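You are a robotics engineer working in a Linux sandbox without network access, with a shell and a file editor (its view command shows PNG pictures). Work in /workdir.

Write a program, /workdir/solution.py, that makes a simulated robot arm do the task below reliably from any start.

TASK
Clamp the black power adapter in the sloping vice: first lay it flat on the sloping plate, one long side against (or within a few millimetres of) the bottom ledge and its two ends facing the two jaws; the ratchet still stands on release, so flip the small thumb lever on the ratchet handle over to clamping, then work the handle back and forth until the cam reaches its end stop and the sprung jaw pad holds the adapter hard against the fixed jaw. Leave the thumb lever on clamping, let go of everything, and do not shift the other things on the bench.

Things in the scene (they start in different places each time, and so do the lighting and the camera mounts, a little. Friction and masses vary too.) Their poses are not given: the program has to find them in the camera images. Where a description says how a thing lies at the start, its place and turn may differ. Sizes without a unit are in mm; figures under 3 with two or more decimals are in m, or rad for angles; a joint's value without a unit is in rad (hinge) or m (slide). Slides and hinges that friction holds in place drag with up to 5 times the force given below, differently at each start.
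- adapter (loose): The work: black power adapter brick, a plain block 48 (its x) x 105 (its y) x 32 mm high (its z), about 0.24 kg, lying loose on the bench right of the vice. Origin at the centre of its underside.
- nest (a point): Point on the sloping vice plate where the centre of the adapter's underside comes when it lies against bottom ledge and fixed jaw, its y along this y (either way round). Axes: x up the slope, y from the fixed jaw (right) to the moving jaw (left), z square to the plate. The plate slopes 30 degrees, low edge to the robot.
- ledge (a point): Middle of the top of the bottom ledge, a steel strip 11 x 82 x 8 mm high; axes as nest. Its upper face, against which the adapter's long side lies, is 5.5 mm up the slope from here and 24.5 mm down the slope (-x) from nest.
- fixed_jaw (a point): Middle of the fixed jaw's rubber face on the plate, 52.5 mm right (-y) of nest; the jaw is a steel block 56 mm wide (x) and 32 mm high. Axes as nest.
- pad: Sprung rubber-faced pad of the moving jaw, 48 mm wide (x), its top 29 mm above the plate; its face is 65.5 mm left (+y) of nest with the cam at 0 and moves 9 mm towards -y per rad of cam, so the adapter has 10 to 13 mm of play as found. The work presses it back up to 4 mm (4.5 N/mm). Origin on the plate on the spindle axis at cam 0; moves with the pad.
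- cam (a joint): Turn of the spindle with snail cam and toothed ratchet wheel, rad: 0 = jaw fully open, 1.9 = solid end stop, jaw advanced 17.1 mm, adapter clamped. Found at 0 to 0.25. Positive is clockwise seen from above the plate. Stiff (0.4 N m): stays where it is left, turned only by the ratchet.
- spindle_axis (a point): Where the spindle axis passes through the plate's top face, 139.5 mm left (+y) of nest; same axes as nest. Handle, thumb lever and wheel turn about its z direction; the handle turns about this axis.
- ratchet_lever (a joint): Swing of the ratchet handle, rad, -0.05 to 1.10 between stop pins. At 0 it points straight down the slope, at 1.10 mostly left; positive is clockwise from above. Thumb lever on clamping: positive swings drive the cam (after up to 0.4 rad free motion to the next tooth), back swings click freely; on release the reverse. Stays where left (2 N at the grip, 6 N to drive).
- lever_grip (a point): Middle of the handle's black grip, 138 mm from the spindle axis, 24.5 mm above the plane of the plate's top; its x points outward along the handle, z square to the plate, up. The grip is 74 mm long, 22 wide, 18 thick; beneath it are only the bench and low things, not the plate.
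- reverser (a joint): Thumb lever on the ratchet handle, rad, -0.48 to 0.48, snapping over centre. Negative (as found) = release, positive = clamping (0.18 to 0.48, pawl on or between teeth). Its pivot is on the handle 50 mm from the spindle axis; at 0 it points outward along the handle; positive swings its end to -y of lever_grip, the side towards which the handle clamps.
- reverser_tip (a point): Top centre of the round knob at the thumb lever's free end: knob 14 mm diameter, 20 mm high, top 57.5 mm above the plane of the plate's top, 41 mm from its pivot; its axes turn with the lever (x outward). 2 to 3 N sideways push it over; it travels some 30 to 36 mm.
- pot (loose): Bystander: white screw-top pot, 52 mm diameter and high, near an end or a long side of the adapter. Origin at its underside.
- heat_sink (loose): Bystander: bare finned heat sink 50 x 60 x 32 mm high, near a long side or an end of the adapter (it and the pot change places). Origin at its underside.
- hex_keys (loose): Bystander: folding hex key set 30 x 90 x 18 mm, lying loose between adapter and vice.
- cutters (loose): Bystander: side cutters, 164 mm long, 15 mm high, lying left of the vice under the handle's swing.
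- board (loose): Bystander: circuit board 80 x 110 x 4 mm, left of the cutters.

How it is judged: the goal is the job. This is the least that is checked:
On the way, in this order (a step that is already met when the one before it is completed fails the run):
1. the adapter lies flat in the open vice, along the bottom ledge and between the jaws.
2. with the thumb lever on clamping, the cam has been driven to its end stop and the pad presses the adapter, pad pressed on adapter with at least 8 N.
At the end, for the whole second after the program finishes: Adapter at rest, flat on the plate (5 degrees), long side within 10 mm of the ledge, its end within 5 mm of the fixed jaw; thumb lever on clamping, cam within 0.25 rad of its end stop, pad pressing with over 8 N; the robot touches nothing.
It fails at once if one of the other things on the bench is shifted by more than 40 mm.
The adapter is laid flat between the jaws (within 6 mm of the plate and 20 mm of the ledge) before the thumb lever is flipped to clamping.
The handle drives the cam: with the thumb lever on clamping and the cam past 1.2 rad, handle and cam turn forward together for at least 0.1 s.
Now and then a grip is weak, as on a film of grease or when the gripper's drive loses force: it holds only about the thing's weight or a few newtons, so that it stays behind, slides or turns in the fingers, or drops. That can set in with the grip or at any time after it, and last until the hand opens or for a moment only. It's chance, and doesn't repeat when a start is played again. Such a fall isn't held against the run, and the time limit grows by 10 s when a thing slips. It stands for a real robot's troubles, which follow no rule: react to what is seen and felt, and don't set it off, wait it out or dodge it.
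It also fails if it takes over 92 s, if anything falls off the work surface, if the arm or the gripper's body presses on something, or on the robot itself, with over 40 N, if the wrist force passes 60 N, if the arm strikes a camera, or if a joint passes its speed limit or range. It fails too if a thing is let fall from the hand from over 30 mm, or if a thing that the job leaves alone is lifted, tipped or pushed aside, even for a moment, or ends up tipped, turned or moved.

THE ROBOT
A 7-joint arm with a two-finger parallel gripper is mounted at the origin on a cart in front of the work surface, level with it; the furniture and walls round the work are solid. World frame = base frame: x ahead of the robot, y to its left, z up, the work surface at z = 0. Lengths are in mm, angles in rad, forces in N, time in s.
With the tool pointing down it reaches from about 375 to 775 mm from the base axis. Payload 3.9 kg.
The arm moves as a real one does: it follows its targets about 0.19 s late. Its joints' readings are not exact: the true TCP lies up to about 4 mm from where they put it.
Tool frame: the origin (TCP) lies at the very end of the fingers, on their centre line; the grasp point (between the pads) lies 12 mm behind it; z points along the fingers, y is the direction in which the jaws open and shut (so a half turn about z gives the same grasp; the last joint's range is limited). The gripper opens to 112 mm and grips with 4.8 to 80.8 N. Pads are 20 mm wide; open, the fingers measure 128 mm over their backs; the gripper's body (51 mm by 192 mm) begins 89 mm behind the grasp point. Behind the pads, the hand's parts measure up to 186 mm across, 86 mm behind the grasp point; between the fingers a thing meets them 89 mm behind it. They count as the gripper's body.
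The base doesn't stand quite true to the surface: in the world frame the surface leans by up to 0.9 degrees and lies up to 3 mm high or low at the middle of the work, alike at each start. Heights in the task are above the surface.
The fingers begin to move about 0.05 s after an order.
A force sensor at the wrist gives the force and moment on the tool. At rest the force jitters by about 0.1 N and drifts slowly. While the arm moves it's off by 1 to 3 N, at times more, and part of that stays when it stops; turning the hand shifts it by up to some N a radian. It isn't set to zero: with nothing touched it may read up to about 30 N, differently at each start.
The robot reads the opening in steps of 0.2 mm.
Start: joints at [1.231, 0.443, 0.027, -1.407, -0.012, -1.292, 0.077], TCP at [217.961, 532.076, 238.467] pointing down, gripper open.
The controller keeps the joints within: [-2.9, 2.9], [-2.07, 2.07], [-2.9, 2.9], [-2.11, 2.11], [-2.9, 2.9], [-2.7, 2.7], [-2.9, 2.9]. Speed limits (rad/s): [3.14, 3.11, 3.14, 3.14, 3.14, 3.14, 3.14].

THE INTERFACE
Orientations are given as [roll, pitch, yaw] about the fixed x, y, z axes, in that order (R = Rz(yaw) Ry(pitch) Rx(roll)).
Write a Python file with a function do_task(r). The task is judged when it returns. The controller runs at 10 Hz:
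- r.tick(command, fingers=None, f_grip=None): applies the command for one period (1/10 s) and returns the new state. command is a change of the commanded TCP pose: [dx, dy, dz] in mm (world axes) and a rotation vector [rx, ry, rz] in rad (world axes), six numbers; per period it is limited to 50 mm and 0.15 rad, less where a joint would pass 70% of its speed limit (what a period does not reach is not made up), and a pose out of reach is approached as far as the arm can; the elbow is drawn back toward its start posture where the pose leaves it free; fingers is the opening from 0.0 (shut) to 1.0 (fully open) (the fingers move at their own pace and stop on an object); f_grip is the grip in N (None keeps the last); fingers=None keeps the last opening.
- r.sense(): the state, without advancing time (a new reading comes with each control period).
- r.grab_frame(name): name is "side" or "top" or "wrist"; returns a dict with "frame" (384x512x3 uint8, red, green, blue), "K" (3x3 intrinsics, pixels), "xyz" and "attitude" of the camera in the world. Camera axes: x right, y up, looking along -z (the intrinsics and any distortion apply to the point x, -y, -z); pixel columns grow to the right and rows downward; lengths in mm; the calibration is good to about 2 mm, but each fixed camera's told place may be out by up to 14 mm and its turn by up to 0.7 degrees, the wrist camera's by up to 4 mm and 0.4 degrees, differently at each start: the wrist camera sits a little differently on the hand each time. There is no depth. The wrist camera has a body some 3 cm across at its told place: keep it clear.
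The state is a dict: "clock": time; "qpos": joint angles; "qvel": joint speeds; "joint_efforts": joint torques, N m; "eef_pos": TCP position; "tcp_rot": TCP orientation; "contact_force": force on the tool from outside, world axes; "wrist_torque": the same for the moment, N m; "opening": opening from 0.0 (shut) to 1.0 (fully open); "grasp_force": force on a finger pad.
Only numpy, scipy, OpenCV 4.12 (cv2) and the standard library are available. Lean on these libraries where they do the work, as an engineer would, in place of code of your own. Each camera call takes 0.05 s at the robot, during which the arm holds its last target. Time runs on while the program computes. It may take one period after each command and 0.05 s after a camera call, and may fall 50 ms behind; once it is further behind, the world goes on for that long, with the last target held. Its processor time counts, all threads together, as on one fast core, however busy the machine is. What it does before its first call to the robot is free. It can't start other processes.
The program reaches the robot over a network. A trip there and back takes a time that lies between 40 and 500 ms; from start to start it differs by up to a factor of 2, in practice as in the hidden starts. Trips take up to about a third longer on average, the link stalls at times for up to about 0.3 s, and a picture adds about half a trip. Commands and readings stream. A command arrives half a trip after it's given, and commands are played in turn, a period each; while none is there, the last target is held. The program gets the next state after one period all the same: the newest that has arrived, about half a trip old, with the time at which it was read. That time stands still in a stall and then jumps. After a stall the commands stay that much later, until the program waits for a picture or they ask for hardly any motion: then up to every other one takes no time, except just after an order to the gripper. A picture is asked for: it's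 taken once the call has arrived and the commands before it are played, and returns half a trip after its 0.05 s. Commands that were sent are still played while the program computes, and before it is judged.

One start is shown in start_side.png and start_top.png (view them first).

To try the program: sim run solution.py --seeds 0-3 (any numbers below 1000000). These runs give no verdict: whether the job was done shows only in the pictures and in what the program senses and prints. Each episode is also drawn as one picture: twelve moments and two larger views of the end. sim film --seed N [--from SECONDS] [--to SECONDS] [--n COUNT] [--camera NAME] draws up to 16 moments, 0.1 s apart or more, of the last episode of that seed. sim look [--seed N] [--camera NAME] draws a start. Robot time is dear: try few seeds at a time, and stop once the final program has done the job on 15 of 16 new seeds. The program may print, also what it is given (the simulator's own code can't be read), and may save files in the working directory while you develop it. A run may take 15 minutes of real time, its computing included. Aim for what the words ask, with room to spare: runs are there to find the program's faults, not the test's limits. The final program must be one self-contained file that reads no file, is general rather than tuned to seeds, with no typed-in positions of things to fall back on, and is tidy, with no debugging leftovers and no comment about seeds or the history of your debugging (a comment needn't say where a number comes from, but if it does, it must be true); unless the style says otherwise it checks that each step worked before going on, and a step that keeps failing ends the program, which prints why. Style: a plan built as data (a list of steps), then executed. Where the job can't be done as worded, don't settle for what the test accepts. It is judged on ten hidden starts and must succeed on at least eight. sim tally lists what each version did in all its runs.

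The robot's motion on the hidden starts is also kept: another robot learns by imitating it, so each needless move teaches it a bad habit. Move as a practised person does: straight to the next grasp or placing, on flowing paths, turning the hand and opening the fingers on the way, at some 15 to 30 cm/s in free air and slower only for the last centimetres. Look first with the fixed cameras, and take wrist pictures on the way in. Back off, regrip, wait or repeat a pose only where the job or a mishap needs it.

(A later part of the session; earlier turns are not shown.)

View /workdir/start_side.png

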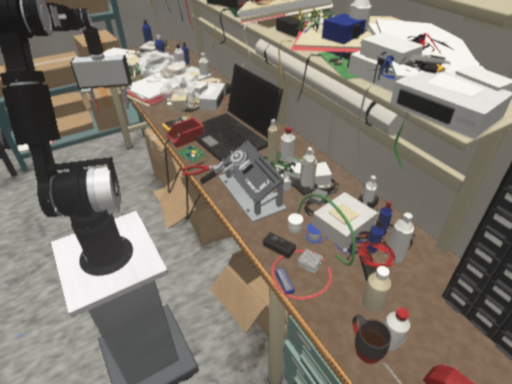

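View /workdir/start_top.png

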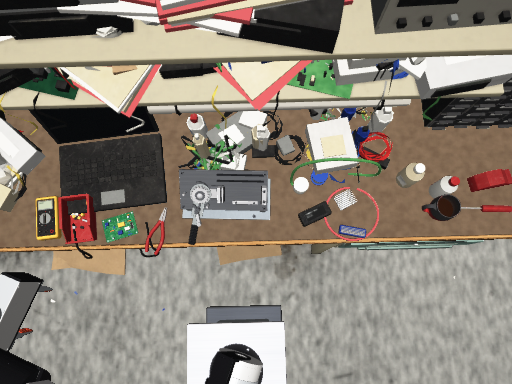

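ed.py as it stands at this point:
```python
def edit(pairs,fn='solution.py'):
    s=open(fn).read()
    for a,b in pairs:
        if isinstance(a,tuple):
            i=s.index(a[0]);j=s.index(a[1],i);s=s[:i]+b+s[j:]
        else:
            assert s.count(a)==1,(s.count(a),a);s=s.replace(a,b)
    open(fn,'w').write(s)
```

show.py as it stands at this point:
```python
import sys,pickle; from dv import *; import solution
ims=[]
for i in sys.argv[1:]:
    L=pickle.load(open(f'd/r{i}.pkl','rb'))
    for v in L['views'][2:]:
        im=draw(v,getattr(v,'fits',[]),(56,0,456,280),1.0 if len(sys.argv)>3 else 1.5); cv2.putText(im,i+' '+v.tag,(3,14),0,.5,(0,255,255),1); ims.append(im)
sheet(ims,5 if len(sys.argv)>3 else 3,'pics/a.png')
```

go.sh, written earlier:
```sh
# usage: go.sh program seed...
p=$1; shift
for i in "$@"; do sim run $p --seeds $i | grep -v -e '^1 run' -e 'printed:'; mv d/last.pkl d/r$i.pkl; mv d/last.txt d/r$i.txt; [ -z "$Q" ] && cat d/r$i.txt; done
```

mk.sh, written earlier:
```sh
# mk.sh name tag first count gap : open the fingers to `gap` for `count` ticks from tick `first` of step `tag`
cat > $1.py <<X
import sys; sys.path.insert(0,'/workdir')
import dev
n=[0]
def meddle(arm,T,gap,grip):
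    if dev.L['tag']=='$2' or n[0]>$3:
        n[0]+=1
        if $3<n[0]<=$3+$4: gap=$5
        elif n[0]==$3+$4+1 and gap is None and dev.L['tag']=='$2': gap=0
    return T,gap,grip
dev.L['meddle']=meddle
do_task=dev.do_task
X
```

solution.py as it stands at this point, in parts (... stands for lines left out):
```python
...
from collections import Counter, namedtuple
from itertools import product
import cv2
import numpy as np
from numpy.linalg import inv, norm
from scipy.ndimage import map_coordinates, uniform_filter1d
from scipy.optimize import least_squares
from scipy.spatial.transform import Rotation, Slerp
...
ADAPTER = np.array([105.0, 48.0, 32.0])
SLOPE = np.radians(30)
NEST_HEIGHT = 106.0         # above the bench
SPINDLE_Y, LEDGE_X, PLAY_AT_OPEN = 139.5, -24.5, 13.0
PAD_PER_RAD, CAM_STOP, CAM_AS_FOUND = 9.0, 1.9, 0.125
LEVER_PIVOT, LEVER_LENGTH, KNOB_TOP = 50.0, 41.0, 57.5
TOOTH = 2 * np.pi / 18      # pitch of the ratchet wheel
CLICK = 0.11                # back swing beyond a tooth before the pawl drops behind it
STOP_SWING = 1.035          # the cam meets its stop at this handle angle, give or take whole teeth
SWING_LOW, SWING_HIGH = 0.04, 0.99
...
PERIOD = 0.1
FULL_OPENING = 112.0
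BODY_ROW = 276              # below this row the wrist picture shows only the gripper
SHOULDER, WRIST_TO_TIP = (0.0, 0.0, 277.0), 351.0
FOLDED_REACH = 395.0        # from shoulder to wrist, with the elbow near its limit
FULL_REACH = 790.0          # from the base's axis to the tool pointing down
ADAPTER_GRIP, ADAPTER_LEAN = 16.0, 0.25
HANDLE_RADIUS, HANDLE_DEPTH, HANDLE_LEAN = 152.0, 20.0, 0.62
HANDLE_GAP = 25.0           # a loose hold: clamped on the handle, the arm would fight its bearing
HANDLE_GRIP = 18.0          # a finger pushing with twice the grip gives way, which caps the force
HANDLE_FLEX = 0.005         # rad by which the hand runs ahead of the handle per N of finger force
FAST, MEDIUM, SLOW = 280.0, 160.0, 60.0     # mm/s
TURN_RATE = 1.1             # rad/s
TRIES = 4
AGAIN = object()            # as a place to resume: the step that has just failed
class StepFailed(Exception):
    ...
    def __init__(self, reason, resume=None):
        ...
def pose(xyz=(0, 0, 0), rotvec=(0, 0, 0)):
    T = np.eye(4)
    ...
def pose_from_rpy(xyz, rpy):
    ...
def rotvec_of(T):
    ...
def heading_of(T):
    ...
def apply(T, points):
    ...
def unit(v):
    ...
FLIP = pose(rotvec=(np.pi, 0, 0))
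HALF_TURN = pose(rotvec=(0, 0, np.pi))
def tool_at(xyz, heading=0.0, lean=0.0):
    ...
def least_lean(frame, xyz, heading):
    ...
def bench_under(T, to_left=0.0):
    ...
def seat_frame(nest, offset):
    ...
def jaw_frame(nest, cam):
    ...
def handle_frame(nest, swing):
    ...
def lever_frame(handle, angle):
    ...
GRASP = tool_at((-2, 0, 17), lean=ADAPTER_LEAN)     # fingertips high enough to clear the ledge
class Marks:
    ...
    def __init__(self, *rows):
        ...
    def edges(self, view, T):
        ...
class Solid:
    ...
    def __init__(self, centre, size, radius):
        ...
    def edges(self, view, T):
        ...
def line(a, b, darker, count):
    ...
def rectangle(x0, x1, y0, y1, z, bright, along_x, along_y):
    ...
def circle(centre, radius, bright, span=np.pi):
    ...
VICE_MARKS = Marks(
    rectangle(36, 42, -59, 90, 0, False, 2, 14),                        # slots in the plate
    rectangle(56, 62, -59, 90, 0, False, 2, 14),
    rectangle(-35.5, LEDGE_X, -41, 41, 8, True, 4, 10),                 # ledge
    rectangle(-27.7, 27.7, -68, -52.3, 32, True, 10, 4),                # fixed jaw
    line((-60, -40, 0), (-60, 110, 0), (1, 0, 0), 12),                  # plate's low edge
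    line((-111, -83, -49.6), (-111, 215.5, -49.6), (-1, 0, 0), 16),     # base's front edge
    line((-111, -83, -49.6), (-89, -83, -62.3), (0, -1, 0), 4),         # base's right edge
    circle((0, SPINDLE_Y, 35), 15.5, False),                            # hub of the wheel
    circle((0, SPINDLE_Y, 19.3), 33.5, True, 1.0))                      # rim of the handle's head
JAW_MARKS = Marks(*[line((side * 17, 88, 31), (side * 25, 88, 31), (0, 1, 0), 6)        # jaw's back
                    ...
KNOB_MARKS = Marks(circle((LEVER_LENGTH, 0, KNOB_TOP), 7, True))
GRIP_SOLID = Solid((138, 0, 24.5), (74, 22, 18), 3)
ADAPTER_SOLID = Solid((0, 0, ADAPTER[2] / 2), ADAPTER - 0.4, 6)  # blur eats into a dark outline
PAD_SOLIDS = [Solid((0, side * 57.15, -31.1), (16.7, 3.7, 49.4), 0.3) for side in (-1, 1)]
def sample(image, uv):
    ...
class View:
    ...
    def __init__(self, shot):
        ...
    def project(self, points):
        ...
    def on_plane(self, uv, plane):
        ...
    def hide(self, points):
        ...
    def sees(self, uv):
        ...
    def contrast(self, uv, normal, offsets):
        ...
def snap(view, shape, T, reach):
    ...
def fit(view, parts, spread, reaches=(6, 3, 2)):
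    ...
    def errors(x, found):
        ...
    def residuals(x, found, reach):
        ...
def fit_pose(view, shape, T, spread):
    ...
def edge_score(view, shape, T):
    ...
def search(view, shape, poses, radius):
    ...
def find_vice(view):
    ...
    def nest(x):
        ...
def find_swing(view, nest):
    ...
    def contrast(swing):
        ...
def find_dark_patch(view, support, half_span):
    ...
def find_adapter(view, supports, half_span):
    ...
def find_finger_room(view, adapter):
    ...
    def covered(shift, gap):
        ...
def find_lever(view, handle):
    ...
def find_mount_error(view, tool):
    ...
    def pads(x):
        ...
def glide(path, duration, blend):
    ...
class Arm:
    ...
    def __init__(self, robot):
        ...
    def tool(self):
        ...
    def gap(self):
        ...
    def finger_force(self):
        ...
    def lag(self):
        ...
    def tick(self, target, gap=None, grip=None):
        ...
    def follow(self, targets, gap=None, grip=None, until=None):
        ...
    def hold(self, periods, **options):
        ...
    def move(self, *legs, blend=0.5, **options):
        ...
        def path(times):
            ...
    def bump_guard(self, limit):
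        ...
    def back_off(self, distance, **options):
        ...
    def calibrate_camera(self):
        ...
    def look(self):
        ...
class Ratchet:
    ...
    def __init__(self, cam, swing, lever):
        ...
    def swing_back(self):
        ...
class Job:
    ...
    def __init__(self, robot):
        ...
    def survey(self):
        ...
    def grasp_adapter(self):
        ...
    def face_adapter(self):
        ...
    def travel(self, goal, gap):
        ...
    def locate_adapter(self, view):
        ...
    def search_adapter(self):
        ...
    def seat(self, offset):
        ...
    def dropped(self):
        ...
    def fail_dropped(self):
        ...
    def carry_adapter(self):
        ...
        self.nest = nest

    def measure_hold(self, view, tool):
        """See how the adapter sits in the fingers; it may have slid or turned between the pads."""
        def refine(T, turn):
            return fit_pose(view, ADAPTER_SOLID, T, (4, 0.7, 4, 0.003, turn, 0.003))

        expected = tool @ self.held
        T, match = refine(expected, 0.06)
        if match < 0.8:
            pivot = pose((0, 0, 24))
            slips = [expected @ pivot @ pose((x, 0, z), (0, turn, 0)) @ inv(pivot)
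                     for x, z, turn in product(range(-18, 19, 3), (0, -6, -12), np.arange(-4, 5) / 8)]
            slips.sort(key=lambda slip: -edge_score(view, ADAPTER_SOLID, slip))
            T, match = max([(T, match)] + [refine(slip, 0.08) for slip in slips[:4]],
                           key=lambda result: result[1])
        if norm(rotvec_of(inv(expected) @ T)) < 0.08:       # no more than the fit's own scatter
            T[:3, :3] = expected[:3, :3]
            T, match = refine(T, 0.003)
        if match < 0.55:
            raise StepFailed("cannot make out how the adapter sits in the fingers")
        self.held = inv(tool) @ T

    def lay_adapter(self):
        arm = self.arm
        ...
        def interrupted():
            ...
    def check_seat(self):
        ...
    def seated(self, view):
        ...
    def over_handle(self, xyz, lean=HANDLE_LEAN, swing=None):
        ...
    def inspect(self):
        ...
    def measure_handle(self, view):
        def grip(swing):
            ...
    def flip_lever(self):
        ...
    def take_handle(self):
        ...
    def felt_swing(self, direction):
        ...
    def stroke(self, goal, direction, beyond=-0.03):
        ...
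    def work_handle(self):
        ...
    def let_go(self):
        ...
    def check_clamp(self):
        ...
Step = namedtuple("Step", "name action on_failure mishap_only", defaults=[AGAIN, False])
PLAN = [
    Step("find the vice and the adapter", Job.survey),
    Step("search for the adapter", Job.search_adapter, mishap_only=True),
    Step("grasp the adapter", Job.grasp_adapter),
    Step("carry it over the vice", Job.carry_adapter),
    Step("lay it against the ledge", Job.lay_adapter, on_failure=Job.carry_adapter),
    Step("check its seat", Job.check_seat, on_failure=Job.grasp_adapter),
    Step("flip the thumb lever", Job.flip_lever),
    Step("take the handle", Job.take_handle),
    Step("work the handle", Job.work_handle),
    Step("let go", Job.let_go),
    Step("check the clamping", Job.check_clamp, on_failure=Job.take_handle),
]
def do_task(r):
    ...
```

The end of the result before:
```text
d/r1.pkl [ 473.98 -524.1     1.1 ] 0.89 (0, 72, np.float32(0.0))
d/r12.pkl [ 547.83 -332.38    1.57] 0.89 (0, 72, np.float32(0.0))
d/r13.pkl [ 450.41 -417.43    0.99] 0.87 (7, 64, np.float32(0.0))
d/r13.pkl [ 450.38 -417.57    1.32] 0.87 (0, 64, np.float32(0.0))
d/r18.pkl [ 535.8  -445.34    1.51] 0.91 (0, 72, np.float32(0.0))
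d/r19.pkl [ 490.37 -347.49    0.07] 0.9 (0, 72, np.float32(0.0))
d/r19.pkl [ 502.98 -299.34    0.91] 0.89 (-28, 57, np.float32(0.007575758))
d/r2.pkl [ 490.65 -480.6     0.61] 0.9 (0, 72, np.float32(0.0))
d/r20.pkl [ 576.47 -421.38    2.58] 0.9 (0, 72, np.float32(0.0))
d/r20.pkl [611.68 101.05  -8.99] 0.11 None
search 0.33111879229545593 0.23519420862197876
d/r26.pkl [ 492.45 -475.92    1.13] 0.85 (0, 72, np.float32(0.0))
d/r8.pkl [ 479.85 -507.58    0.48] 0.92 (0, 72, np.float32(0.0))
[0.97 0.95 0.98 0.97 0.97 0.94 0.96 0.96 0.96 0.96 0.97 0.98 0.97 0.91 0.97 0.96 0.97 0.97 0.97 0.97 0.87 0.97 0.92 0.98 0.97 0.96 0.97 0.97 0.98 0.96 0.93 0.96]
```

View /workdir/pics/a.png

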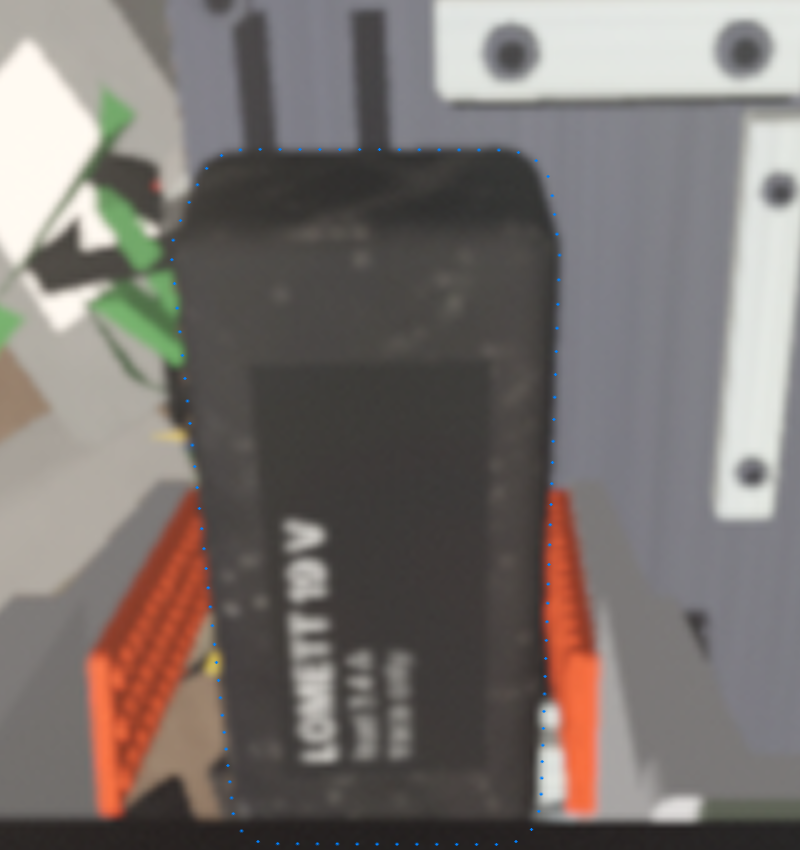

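```bash
cd /workdir; python3 - <<'E'
from ed import edit
edit([
(("        expected = tool @ self.held\n","        self.held = inv(tool) @ T"),'''        expected = tool @ self.held
        T, match = refine(expected, 0.003)
        if match < 0.85:
            pivot = pose((0, 0, 24))
            slips = [expected @ pivot @ pose((x, 0, z), (0, turn, 0)) @ inv(pivot)
                     for x, z, turn in product(range(-18, 19, 3), (0, -6, -12), np.arange(-4, 5) / 8)]
            slips.sort(key=lambda slip: -edge_score(view, ADAPTER_SOLID, slip))
            slipped = max((refine(slip, 0.08) for slip in slips[:4]), key=lambda result: result[1])
            if slipped[1] > match + 0.1:
                T, match = slipped
        if match < 0.4:
            raise StepFailed("cannot make out how the adapter sits in the fingers")
'''),
])
E
bash mk.sh m4 lay_adapter 1 2 54; bash mk.sh m5 work_handle 32 8 60
Q=1 bash go.sh m2.py 19; Q=1 bash go.sh m4.py 21;  Q=1 bash go.sh m5.py 22; for i in 19 21; do grep -v -e stroke -e lever -e GRIP -e JAW d/r$i.txt; done; tail -32 d/r22.txt; python3 show.py 19 21 22
```

View /workdir/pics/a.png

```text
seed 19: ran (36.69 s, 0.38 s of it while the program computed)
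  peaks (forces smoothed over 0.04 s; joint_speed as a share of its limit): {'wrist_N': 26.69, 'joint_speed': 0.41}
    carry it over the vice: the adapter slipped out of the fingers
    Adapter clamped, cam seen at 1.90 rad.
seed 19 drawn, picture: /workdir/pics/film_46_19.png
seed 21: ran (18.79 s, 0.9 s of it while the program computed)
  peaks (forces smoothed over 0.04 s; joint_speed as a share of its limit): {'wrist_N': 6.36, 'joint_speed': 0.29}
    lay it against the ledge: the adapter slipped out of the fingers
    grasp the adapter: the adapter is not under the hand
    search for the adapter: the adapter is nowhere to be seen lying flat
    search for the adapter: the adapter is nowhere to be seen lying flat
    search for the adapter: the adapter is nowhere to be seen lying flat
    search for the adapter: the adapter is nowhere to be seen lying flat
    Giving up: 'search for the adapter' failed 4 times.
seed 21 drawn, picture: /workdir/pics/film_47_21.png
seed 22: ran (36.08 s, 0.41 s of it while the program computed)
  peaks (forces smoothed over 0.04 s; joint_speed as a share of its limit): {'wrist_N': 25.92, 'joint_speed': 0.32}
    check the clamping: the end stop was not reached (cam at 0.51 rad)
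    Adapter clamped, cam seen at 1.87 rad.
seed 22 drawn, picture: /workdir/pics/film_48_22.png
   fit survey VICE_MARKS [ 1.36 -0.8   1.33] [0.95]
   fit survey ADAPTER_SOLID [-1.95  0.82  2.66 -0.04  0.    1.39] [1.]
   patch [ 498.66 -331.1     2.66] 0.97
   fit survey pads [-0.8  -0.33 -0.02 -0.06  0.21 -0.46] [0.91 0.97]
0.0 survey dF 0.0 q4 0.00 nest [564.71 -28.56 106.  ] swing 0.860 cam 0.12 lag [0. 0. 0.]
   fit grasp_adapter ADAPTER_SOLID [ 2.74 -0.51  0.27 -0.02  0.06  1.79] [1.]
   patch [ 490.37 -347.52    0.27] 0.9
   room (0, 72, np.float32(0.0))
6.6 grasp_adapter dF 21.9 q4 -1.74 nest [556.42 -44.98 106.  ] swing 0.860 cam 0.12 lag [-0.18  0.38 -0.51]
   FAILED the adapter slipped out of the fingers
8.1 carry_adapter dF 26.3 q4 -1.50 nest [556.42 -44.98 106.  ] swing 0.860 cam 0.12 lag [ -0.24 -30.87 -15.09]
   fit grasp_adapter ADAPTER_SOLID [ 2.23 -0.67  0.98 -0.03  0.08  0.36] [0.99]
   fit grasp_adapter ADAPTER_SOLID [ 3.03 -1.3  -0.68  0.    0.   -0.56] [0.07]
   fit grasp_adapter ADAPTER_SOLID [-0.02  0.21  0.24 -0.17 -3.22  0.87] [0.08]
   patch [ 503.72 -298.22    0.98] 0.89
   room (28, 57, np.float32(0.050390672))
11.4 grasp_adapter dF 4.1 q4 -1.65 nest [556.42 -44.98 106.  ] swing 0.860 cam 0.12 lag [ 0.69 -0.19  1.37]
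   fit carry_adapter ADAPTER_SOLID [-1.61  0.11 -1.66  0.06 -0.03  0.2 ] [0.91]
   fit carry_adapter VICE_MARKS [-1.01 -1.15  1.72  0.71 -1.53  0.29] [0.91]
14.4 carry_adapter dF 8.5 q4 -2.04 nest [556.24 -42.16 106.99] swing 0.860 cam 0.12 lag [ 0.28 -2.2   3.09]
16.1 lay_adapter dF 1.1 q4 -2.10 nest [556.24 -42.16 106.99] swing 0.860 cam 0.12 lag [ 0.14 -0.01  0.73]
   fit check_seat VICE_MARKS [ 1.93  2.18  0.97 -0.76 -0.17  0.35] [0.92]
   fit check_seat ADAPTER_SOLID [ 0.21  0.53  0.06 -0.9  -0.56  0.16] [0.94]
   seated True [-3.57 -1.39 -0.87] [-1.07  0.2  -0.18]
18.2 check_seat dF 3.1 q4 -2.10 nest [557.72 -40.21 108.85] swing 0.860 cam 0.15 lag [-0.67 -2.82  0.32]
22.7 take_handle dF 1.3 q4 -1.96 nest [557.72 -40.21 108.85] swing 0.862 cam 0.15 lag [0.09 0.28 0.82]
33.1 work_handle dF 21.7 q4 -1.98 nest [557.72 -40.21 108.85] swing 1.033 cam 0.15 lag [-10.53  -4.32  -9.5 ]
33.7 let_go dF 22.1 q4 -1.98 nest [557.72 -40.21 108.85] swing 1.033 cam 0.15 lag [10.81  3.13  1.89]
   fit check_clamp VICE_MARKS [ 0.1  -1.21  0.72 -0.3  -0.14 -0.12] [0.91]
   fit check_clamp ADAPTER_SOLID [-3.58 -1.17 -1.35 -0.7  -0.27 -0.01] [0.95]
   seated True [-3.58 -1.17 -1.35] [-0.7  -0.27 -0.01]
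35.3 check_clamp dF 2.3 q4 -2.01 nest [557.23 -41.36 109.52] swing 1.040 cam 1.90 lag [0.21 2.99 1.18]
   fit survey VICE_MARKS [ 1.07 -1.58 -0.37] [0.96]
   fit survey ADAPTER_SOLID [ 0.3  -1.45  6.86  0.02 -0.02 -2.45] [1.]
   patch [ 473.2  -315.38    6.86] 0.97
   fit survey pads [-2.17  1.49  1.52 -0.02 -0.1  -0.28] [0.99 0.97]
0.0 survey dF 0.0 q4 0.00 nest [581.22 -26.36 106.  ] swing 0.270 cam 0.12 lag [0. 0. 0.]
   fit grasp_adapter ADAPTER_SOLID [ 1.36  0.17  0.47 -0.03  0.01 -1.35] [1.]
   patch [ 464.31 -326.01    0.47] 0.91
   room (0, 72, np.float32(0.0))
6.5 grasp_adapter dF 10.7 q4 -1.73 nest [572.33 -37.   106.  ] swing 0.270 cam 0.12 lag [-0.84  1.09 -2.18]
   fit carry_adapter ADAPTER_SOLID [ 0.39  0.06 -0.43  0.04 -0.01  0.02] [0.94]
   fit carry_adapter VICE_MARKS [-0.64  1.52  1.4   0.89 -1.36  0.92] [0.95]
9.3 carry_adapter dF 14.2 q4 -2.04 nest [566.96 -36.63 106.89] swing 0.270 cam 0.12 lag [ 0.48 -0.21  2.73]
   FAILED the adapter slipped out of the fingers
10.1 lay_adapter dF 2.6 q4 -2.08 nest [566.96 -36.63 106.89] swing 0.270 cam 0.12 lag [-0.47  0.75 20.83]
   fit grasp_adapter ADAPTER_SOLID [ 5.47 -0.65 -2.6  -0.    0.01  1.53] [0.11]
   fit grasp_adapter ADAPTER_SOLID [ 1.83  0.32  1.69 -0.64  6.73 -0.69] [0.11]
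   fit grasp_adapter ADAPTER_SOLID [-2.18 -0.43 -1.13  0.    0.   -0.7 ] [0.16]
   fit grasp_adapter ADAPTER_SOLID [ 0.44  5.67  6.11  5.66 -5.88  5.8 ] [0.19]
   patch [ 732.38 -141.72   -2.6 ] 0.04
   FAILED the adapter is not under the hand
11.5 grasp_adapter dF 0.8 q4 -2.10 nest [566.96 -36.63 106.89] swing 0.270 cam 0.12 lag [ 2.   -1.02 -2.65]
   fit search_adapter ADAPTER_SOLID [-7.32 -5.94  0.2  -0.   -0.01 -2.91] [0.51]
   fit search_adapter ADAPTER_SOLID [  0.82  -2.82  -2.23 -14.76  -2.47  -0.19] [0.55]
   patch [ 745.4  -106.94    0.2 ] 0.32
   fit search_adapter ADAPTER_SOLID [-13.5   -8.13  -1.05   0.01  -0.    -1.02] [0.45]
   fit search_adapter ADAPTER_SOLID [ 2.01 11.78  5.7   8.1  -6.06 -1.01] [0.36]
   patch [633.66 -57.17 147.64] 0.12
   FAILED the adapter is nowhere to be seen lying flat
13.7 search_adapter dF 2.1 q4 -2.10 nest [566.96 -36.63 106.89] swing 0.270 cam 0.12 lag [ 6.8  -7.59 10.96]
   fit search_adapter ADAPTER_SOLID [-6.53 -6.21 -0.36  0.   -0.01 -2.78] [0.49]
   fit search_adapter ADAPTER_SOLID [ 0.47  0.4  -0.76  2.01 -5.7   0.25] [0.49]
   patch [ 745.67 -106.16   -0.36] 0.31
   fit search_adapter ADAPTER_SOLID [-13.45  -8.19  -0.92   0.01  -0.    -1.02] [0.44]
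   fit search_adapter ADAPTER_SOLID [ 1.6  12.07  4.99  8.11 -5.17 -0.74] [0.38]
   patch [633.65 -57.13 147.79] 0.12
   FAILED the adapter is nowhere to be seen lying flat
14.9 search_adapter dF 1.6 q4 -2.01 nest [566.96 -36.63 106.89] swing 0.270 cam 0.12 lag [-0.75  0.42  1.09]
   fit search_adapter ADAPTER_SOLID [-7.38 -5.82  0.28 -0.   -0.01 -3.24] [0.5]
   fit search_adapter ADAPTER_SOLID [  1.26  -3.1   -2.26 -15.64  -3.15   0.35] [0.58]
   patch [ 745.28 -107.01    0.28] 0.31
   fit search_adapter ADAPTER_SOLID [-13.29  -8.01  -1.38   0.01  -0.    -0.97] [0.43]
   fit search_adapter ADAPTER_SOLID [ 1.8  11.81  5.61  8.21 -6.1  -1.07] [0.36]
   patch [633.76 -56.98 147.29] 0.11
   FAILED the adapter is nowhere to be seen lying flat
16.0 search_adapter dF 0.5 q4 -2.01 nest [566.96 -36.63 106.89] swing 0.270 cam 0.12 lag [0.78 0.38 0.64]
   fit search_adapter ADAPTER_SOLID [-7.17 -5.99 -0.01 -0.   -0.01 -2.85] [0.51]
   fit search_adapter ADAPTER_SOLID [  0.36  -3.05  -3.21 -14.05  -1.11  -0.43] [0.54]
   patch [ 745.44 -106.79   -0.01] 0.32
   fit search_adapter ADAPTER_SOLID [-13.06  -8.09  -1.24   0.01  -0.    -0.99] [0.44]
   fit search_adapter ADAPTER_SOLID [ 1.13 10.47  6.49  6.14 -5.27 -0.78] [0.32]
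   patch [633.79 -56.75 147.46] 0.12
   FAILED the adapter is nowhere to be seen lying flat
17.1 search_adapter dF 0.3 q4 -2.00 nest [566.96 -36.63 106.89] swing 0.270 cam 0.12 lag [0.21 0.29 0.66]
   seated True [-4.16 -1.64 -1.1 ] [-1.   -0.28 -0.01]
14.0 check_seat dF 2.1 q4 -2.10 nest [ 571.37 -105.2   108.45] swing 0.181 cam 0.04 lag [-0.6  -1.33  0.87]
   fit flip_lever GRIP_SOLID [0.24] [0.48]
   lever 0.15 neg 0.31 pos 0.96
17.3 flip_lever dF 6.5 q4 -2.10 nest [ 571.37 -105.2   108.45] swing 0.196 cam 0.04 lag [1.38 1.82 1.29]
18.7 take_handle dF 1.5 q4 -1.99 nest [ 571.37 -105.2   108.45] swing 0.196 cam 0.04 lag [-0.78 -0.04  0.46]
   ratchet lever 0.15 free 0.38 est 0.40 stop 2.43
   stroke goal 0.99 cmd 1.069 felt 0.968 gap 25.1 f med 1.5 last 3.1 n 16 False
   stroke goal 0.09 cmd 0.010 felt 0.117 gap 25.1 f med 1.3 last 1.3 n 18 False
   stroke goal 0.99 cmd 0.045 felt 0.010 gap 33.6 f med 0.7 last 0.0 n 2 True
22.3 work_handle dF 8.4 q4 -2.00 nest [ 571.37 -105.2   108.45] swing 0.010 cam 0.04 lag [1.59 0.56 1.37]
22.7 let_go dF 1.4 q4 -2.00 nest [ 571.37 -105.2   108.45] swing 0.010 cam 0.04 lag [ 1.03  3.6  -2.11]
   fit check_clamp VICE_MARKS [-0.16  0.24 -0.23 -0.03  0.04  0.01] [0.93]
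   fit check_clamp JAW_MARKS [-5.4] [0.88]
   fit check_clamp GRIP_SOLID [0.8] [0.63]
   lever 0.24 neg 0.31 pos 0.99
   FAILED the end stop was not reached (cam at 0.51 rad)
24.3 check_clamp dF 2.1 q4 -2.07 nest [ 571.33 -104.96  108.17] swing 0.074 cam 0.51 lag [0.02 0.47 0.63]
26.4 take_handle dF 1.9 q4 -2.10 nest [ 571.33 -104.96  108.17] swing 0.074 cam 0.51 lag [0.19 0.32 0.95]
   ratchet lever 0.24 free 0.27 est 0.31 stop 1.73
   stroke goal 0.99 cmd 1.051 felt 0.967 gap 25.1 f med 2.8 last 3.1 n 16 False
   stroke goal 0.09 cmd 0.021 felt 0.117 gap 25.1 f med 1.2 last 1.4 n 17 False
   stroke goal 1.01 cmd 1.204 felt 1.038 gap 25.1 f med 3.3 last 7.7 n 26 True
32.3 work_handle dF 15.6 q4 -1.99 nest [ 571.33 -104.96  108.17] swing 1.038 cam 0.51 lag [-14.55  -4.39 -11.14]
33.0 let_go dF 16.5 q4 -2.00 nest [ 571.33 -104.96  108.17] swing 1.038 cam 0.51 lag [6.65 5.28 1.87]
   fit check_clamp VICE_MARKS [ 0.71 -0.86  0.59  0.16 -0.31 -0.02] [0.92]
   fit check_clamp JAW_MARKS [4.13] [0.96]
   fit check_clamp GRIP_SOLID [-0.69] [0.66]
   lever 0.42 neg 0.39 pos 1.0
   fit check_clamp ADAPTER_SOLID [-3.68 -1.32 -1.19 -0.77 -0.31  0.12] [0.93]
   seated True [-3.68 -1.32 -1.19] [-0.77 -0.31  0.12]
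34.6 check_clamp dF 2.2 q4 -2.01 nest [ 571.69 -105.78  109.05] swing 1.026 cam 1.87 lag [0.97 1.64 2.06]
```

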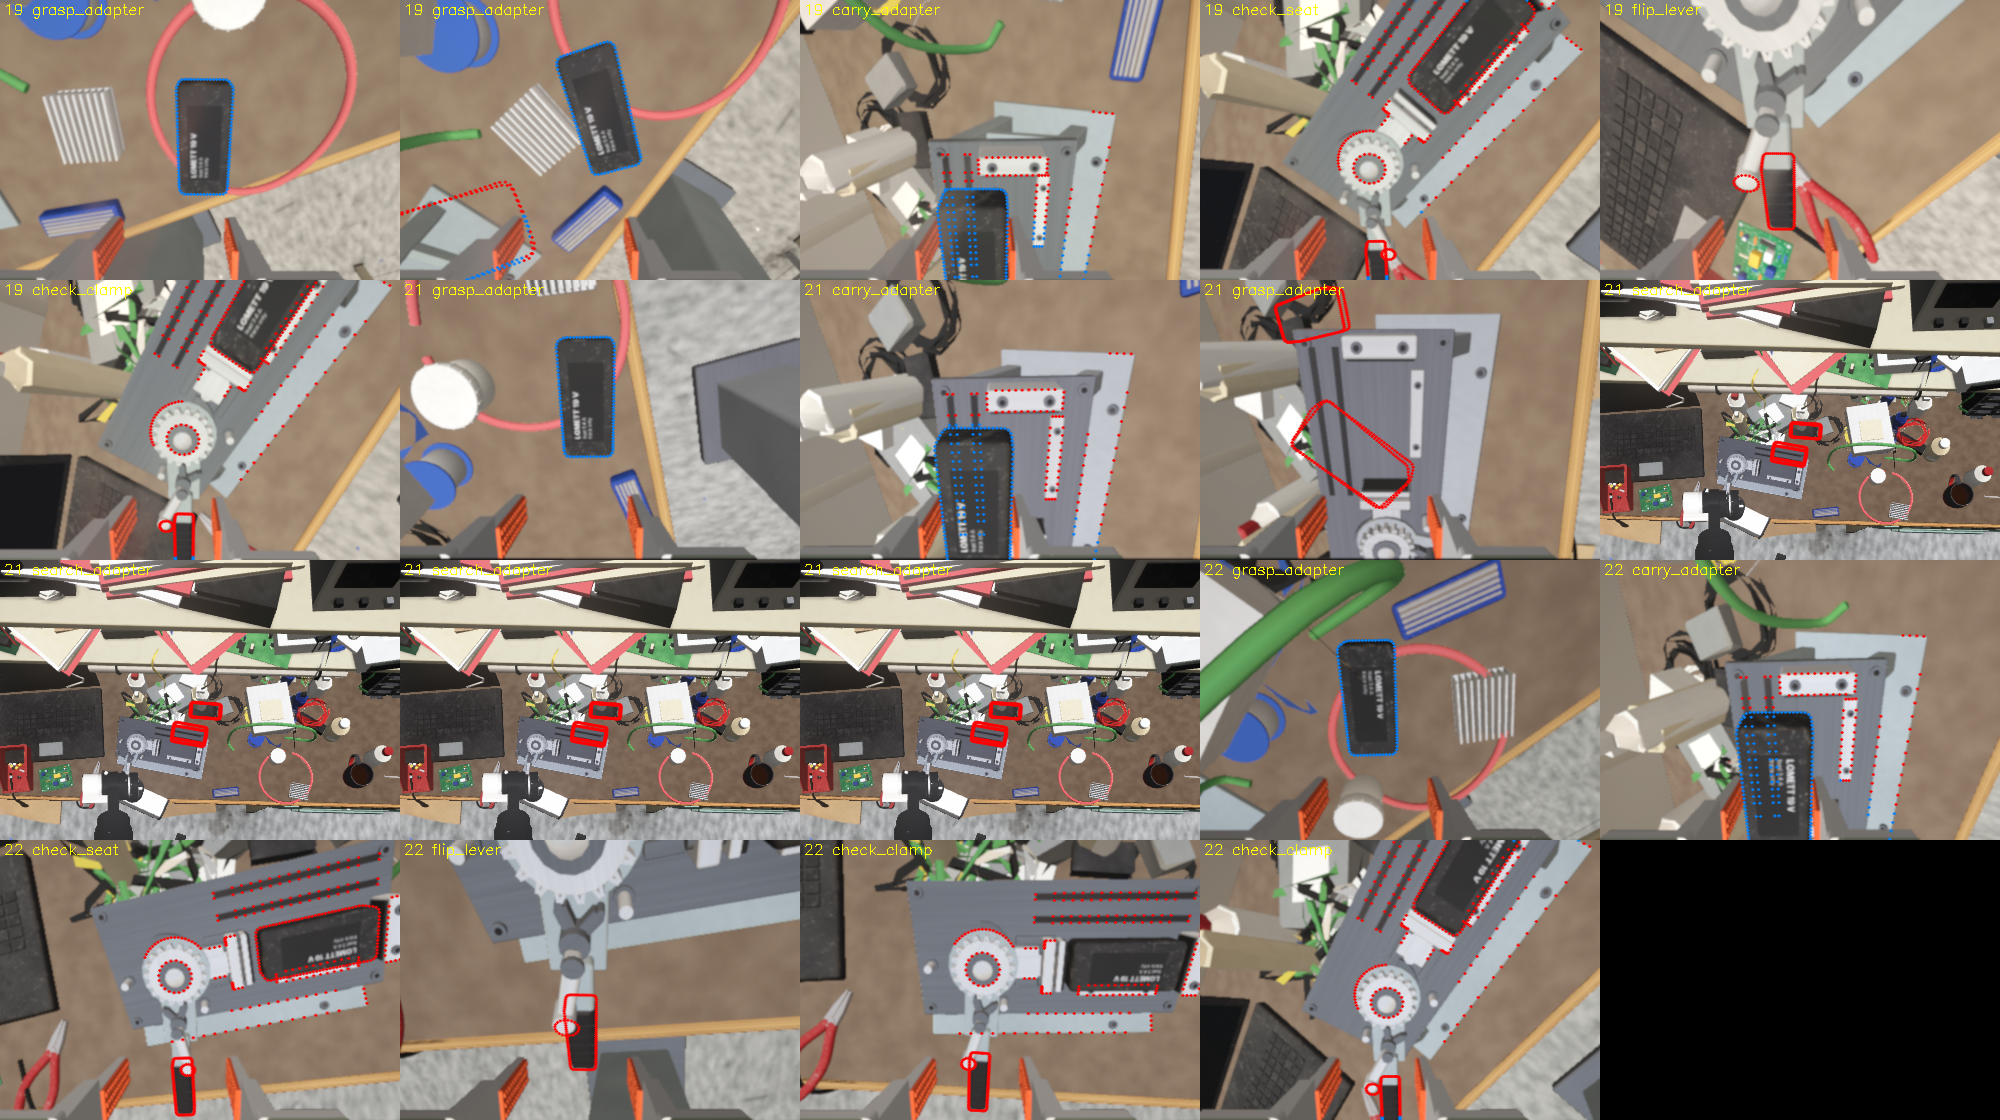

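```bash
cd /workdir; sim film --seed 21 --from 9.5 --to 10.6 --n 12 --camera wrist
```

```bash
cd /workdir; cp $(ls -t pics/part_*21.png | head -1) pics/b.png
```

View /workdir/pics/b.png

```text
picture: /workdir/pics/part_1_21.png
```

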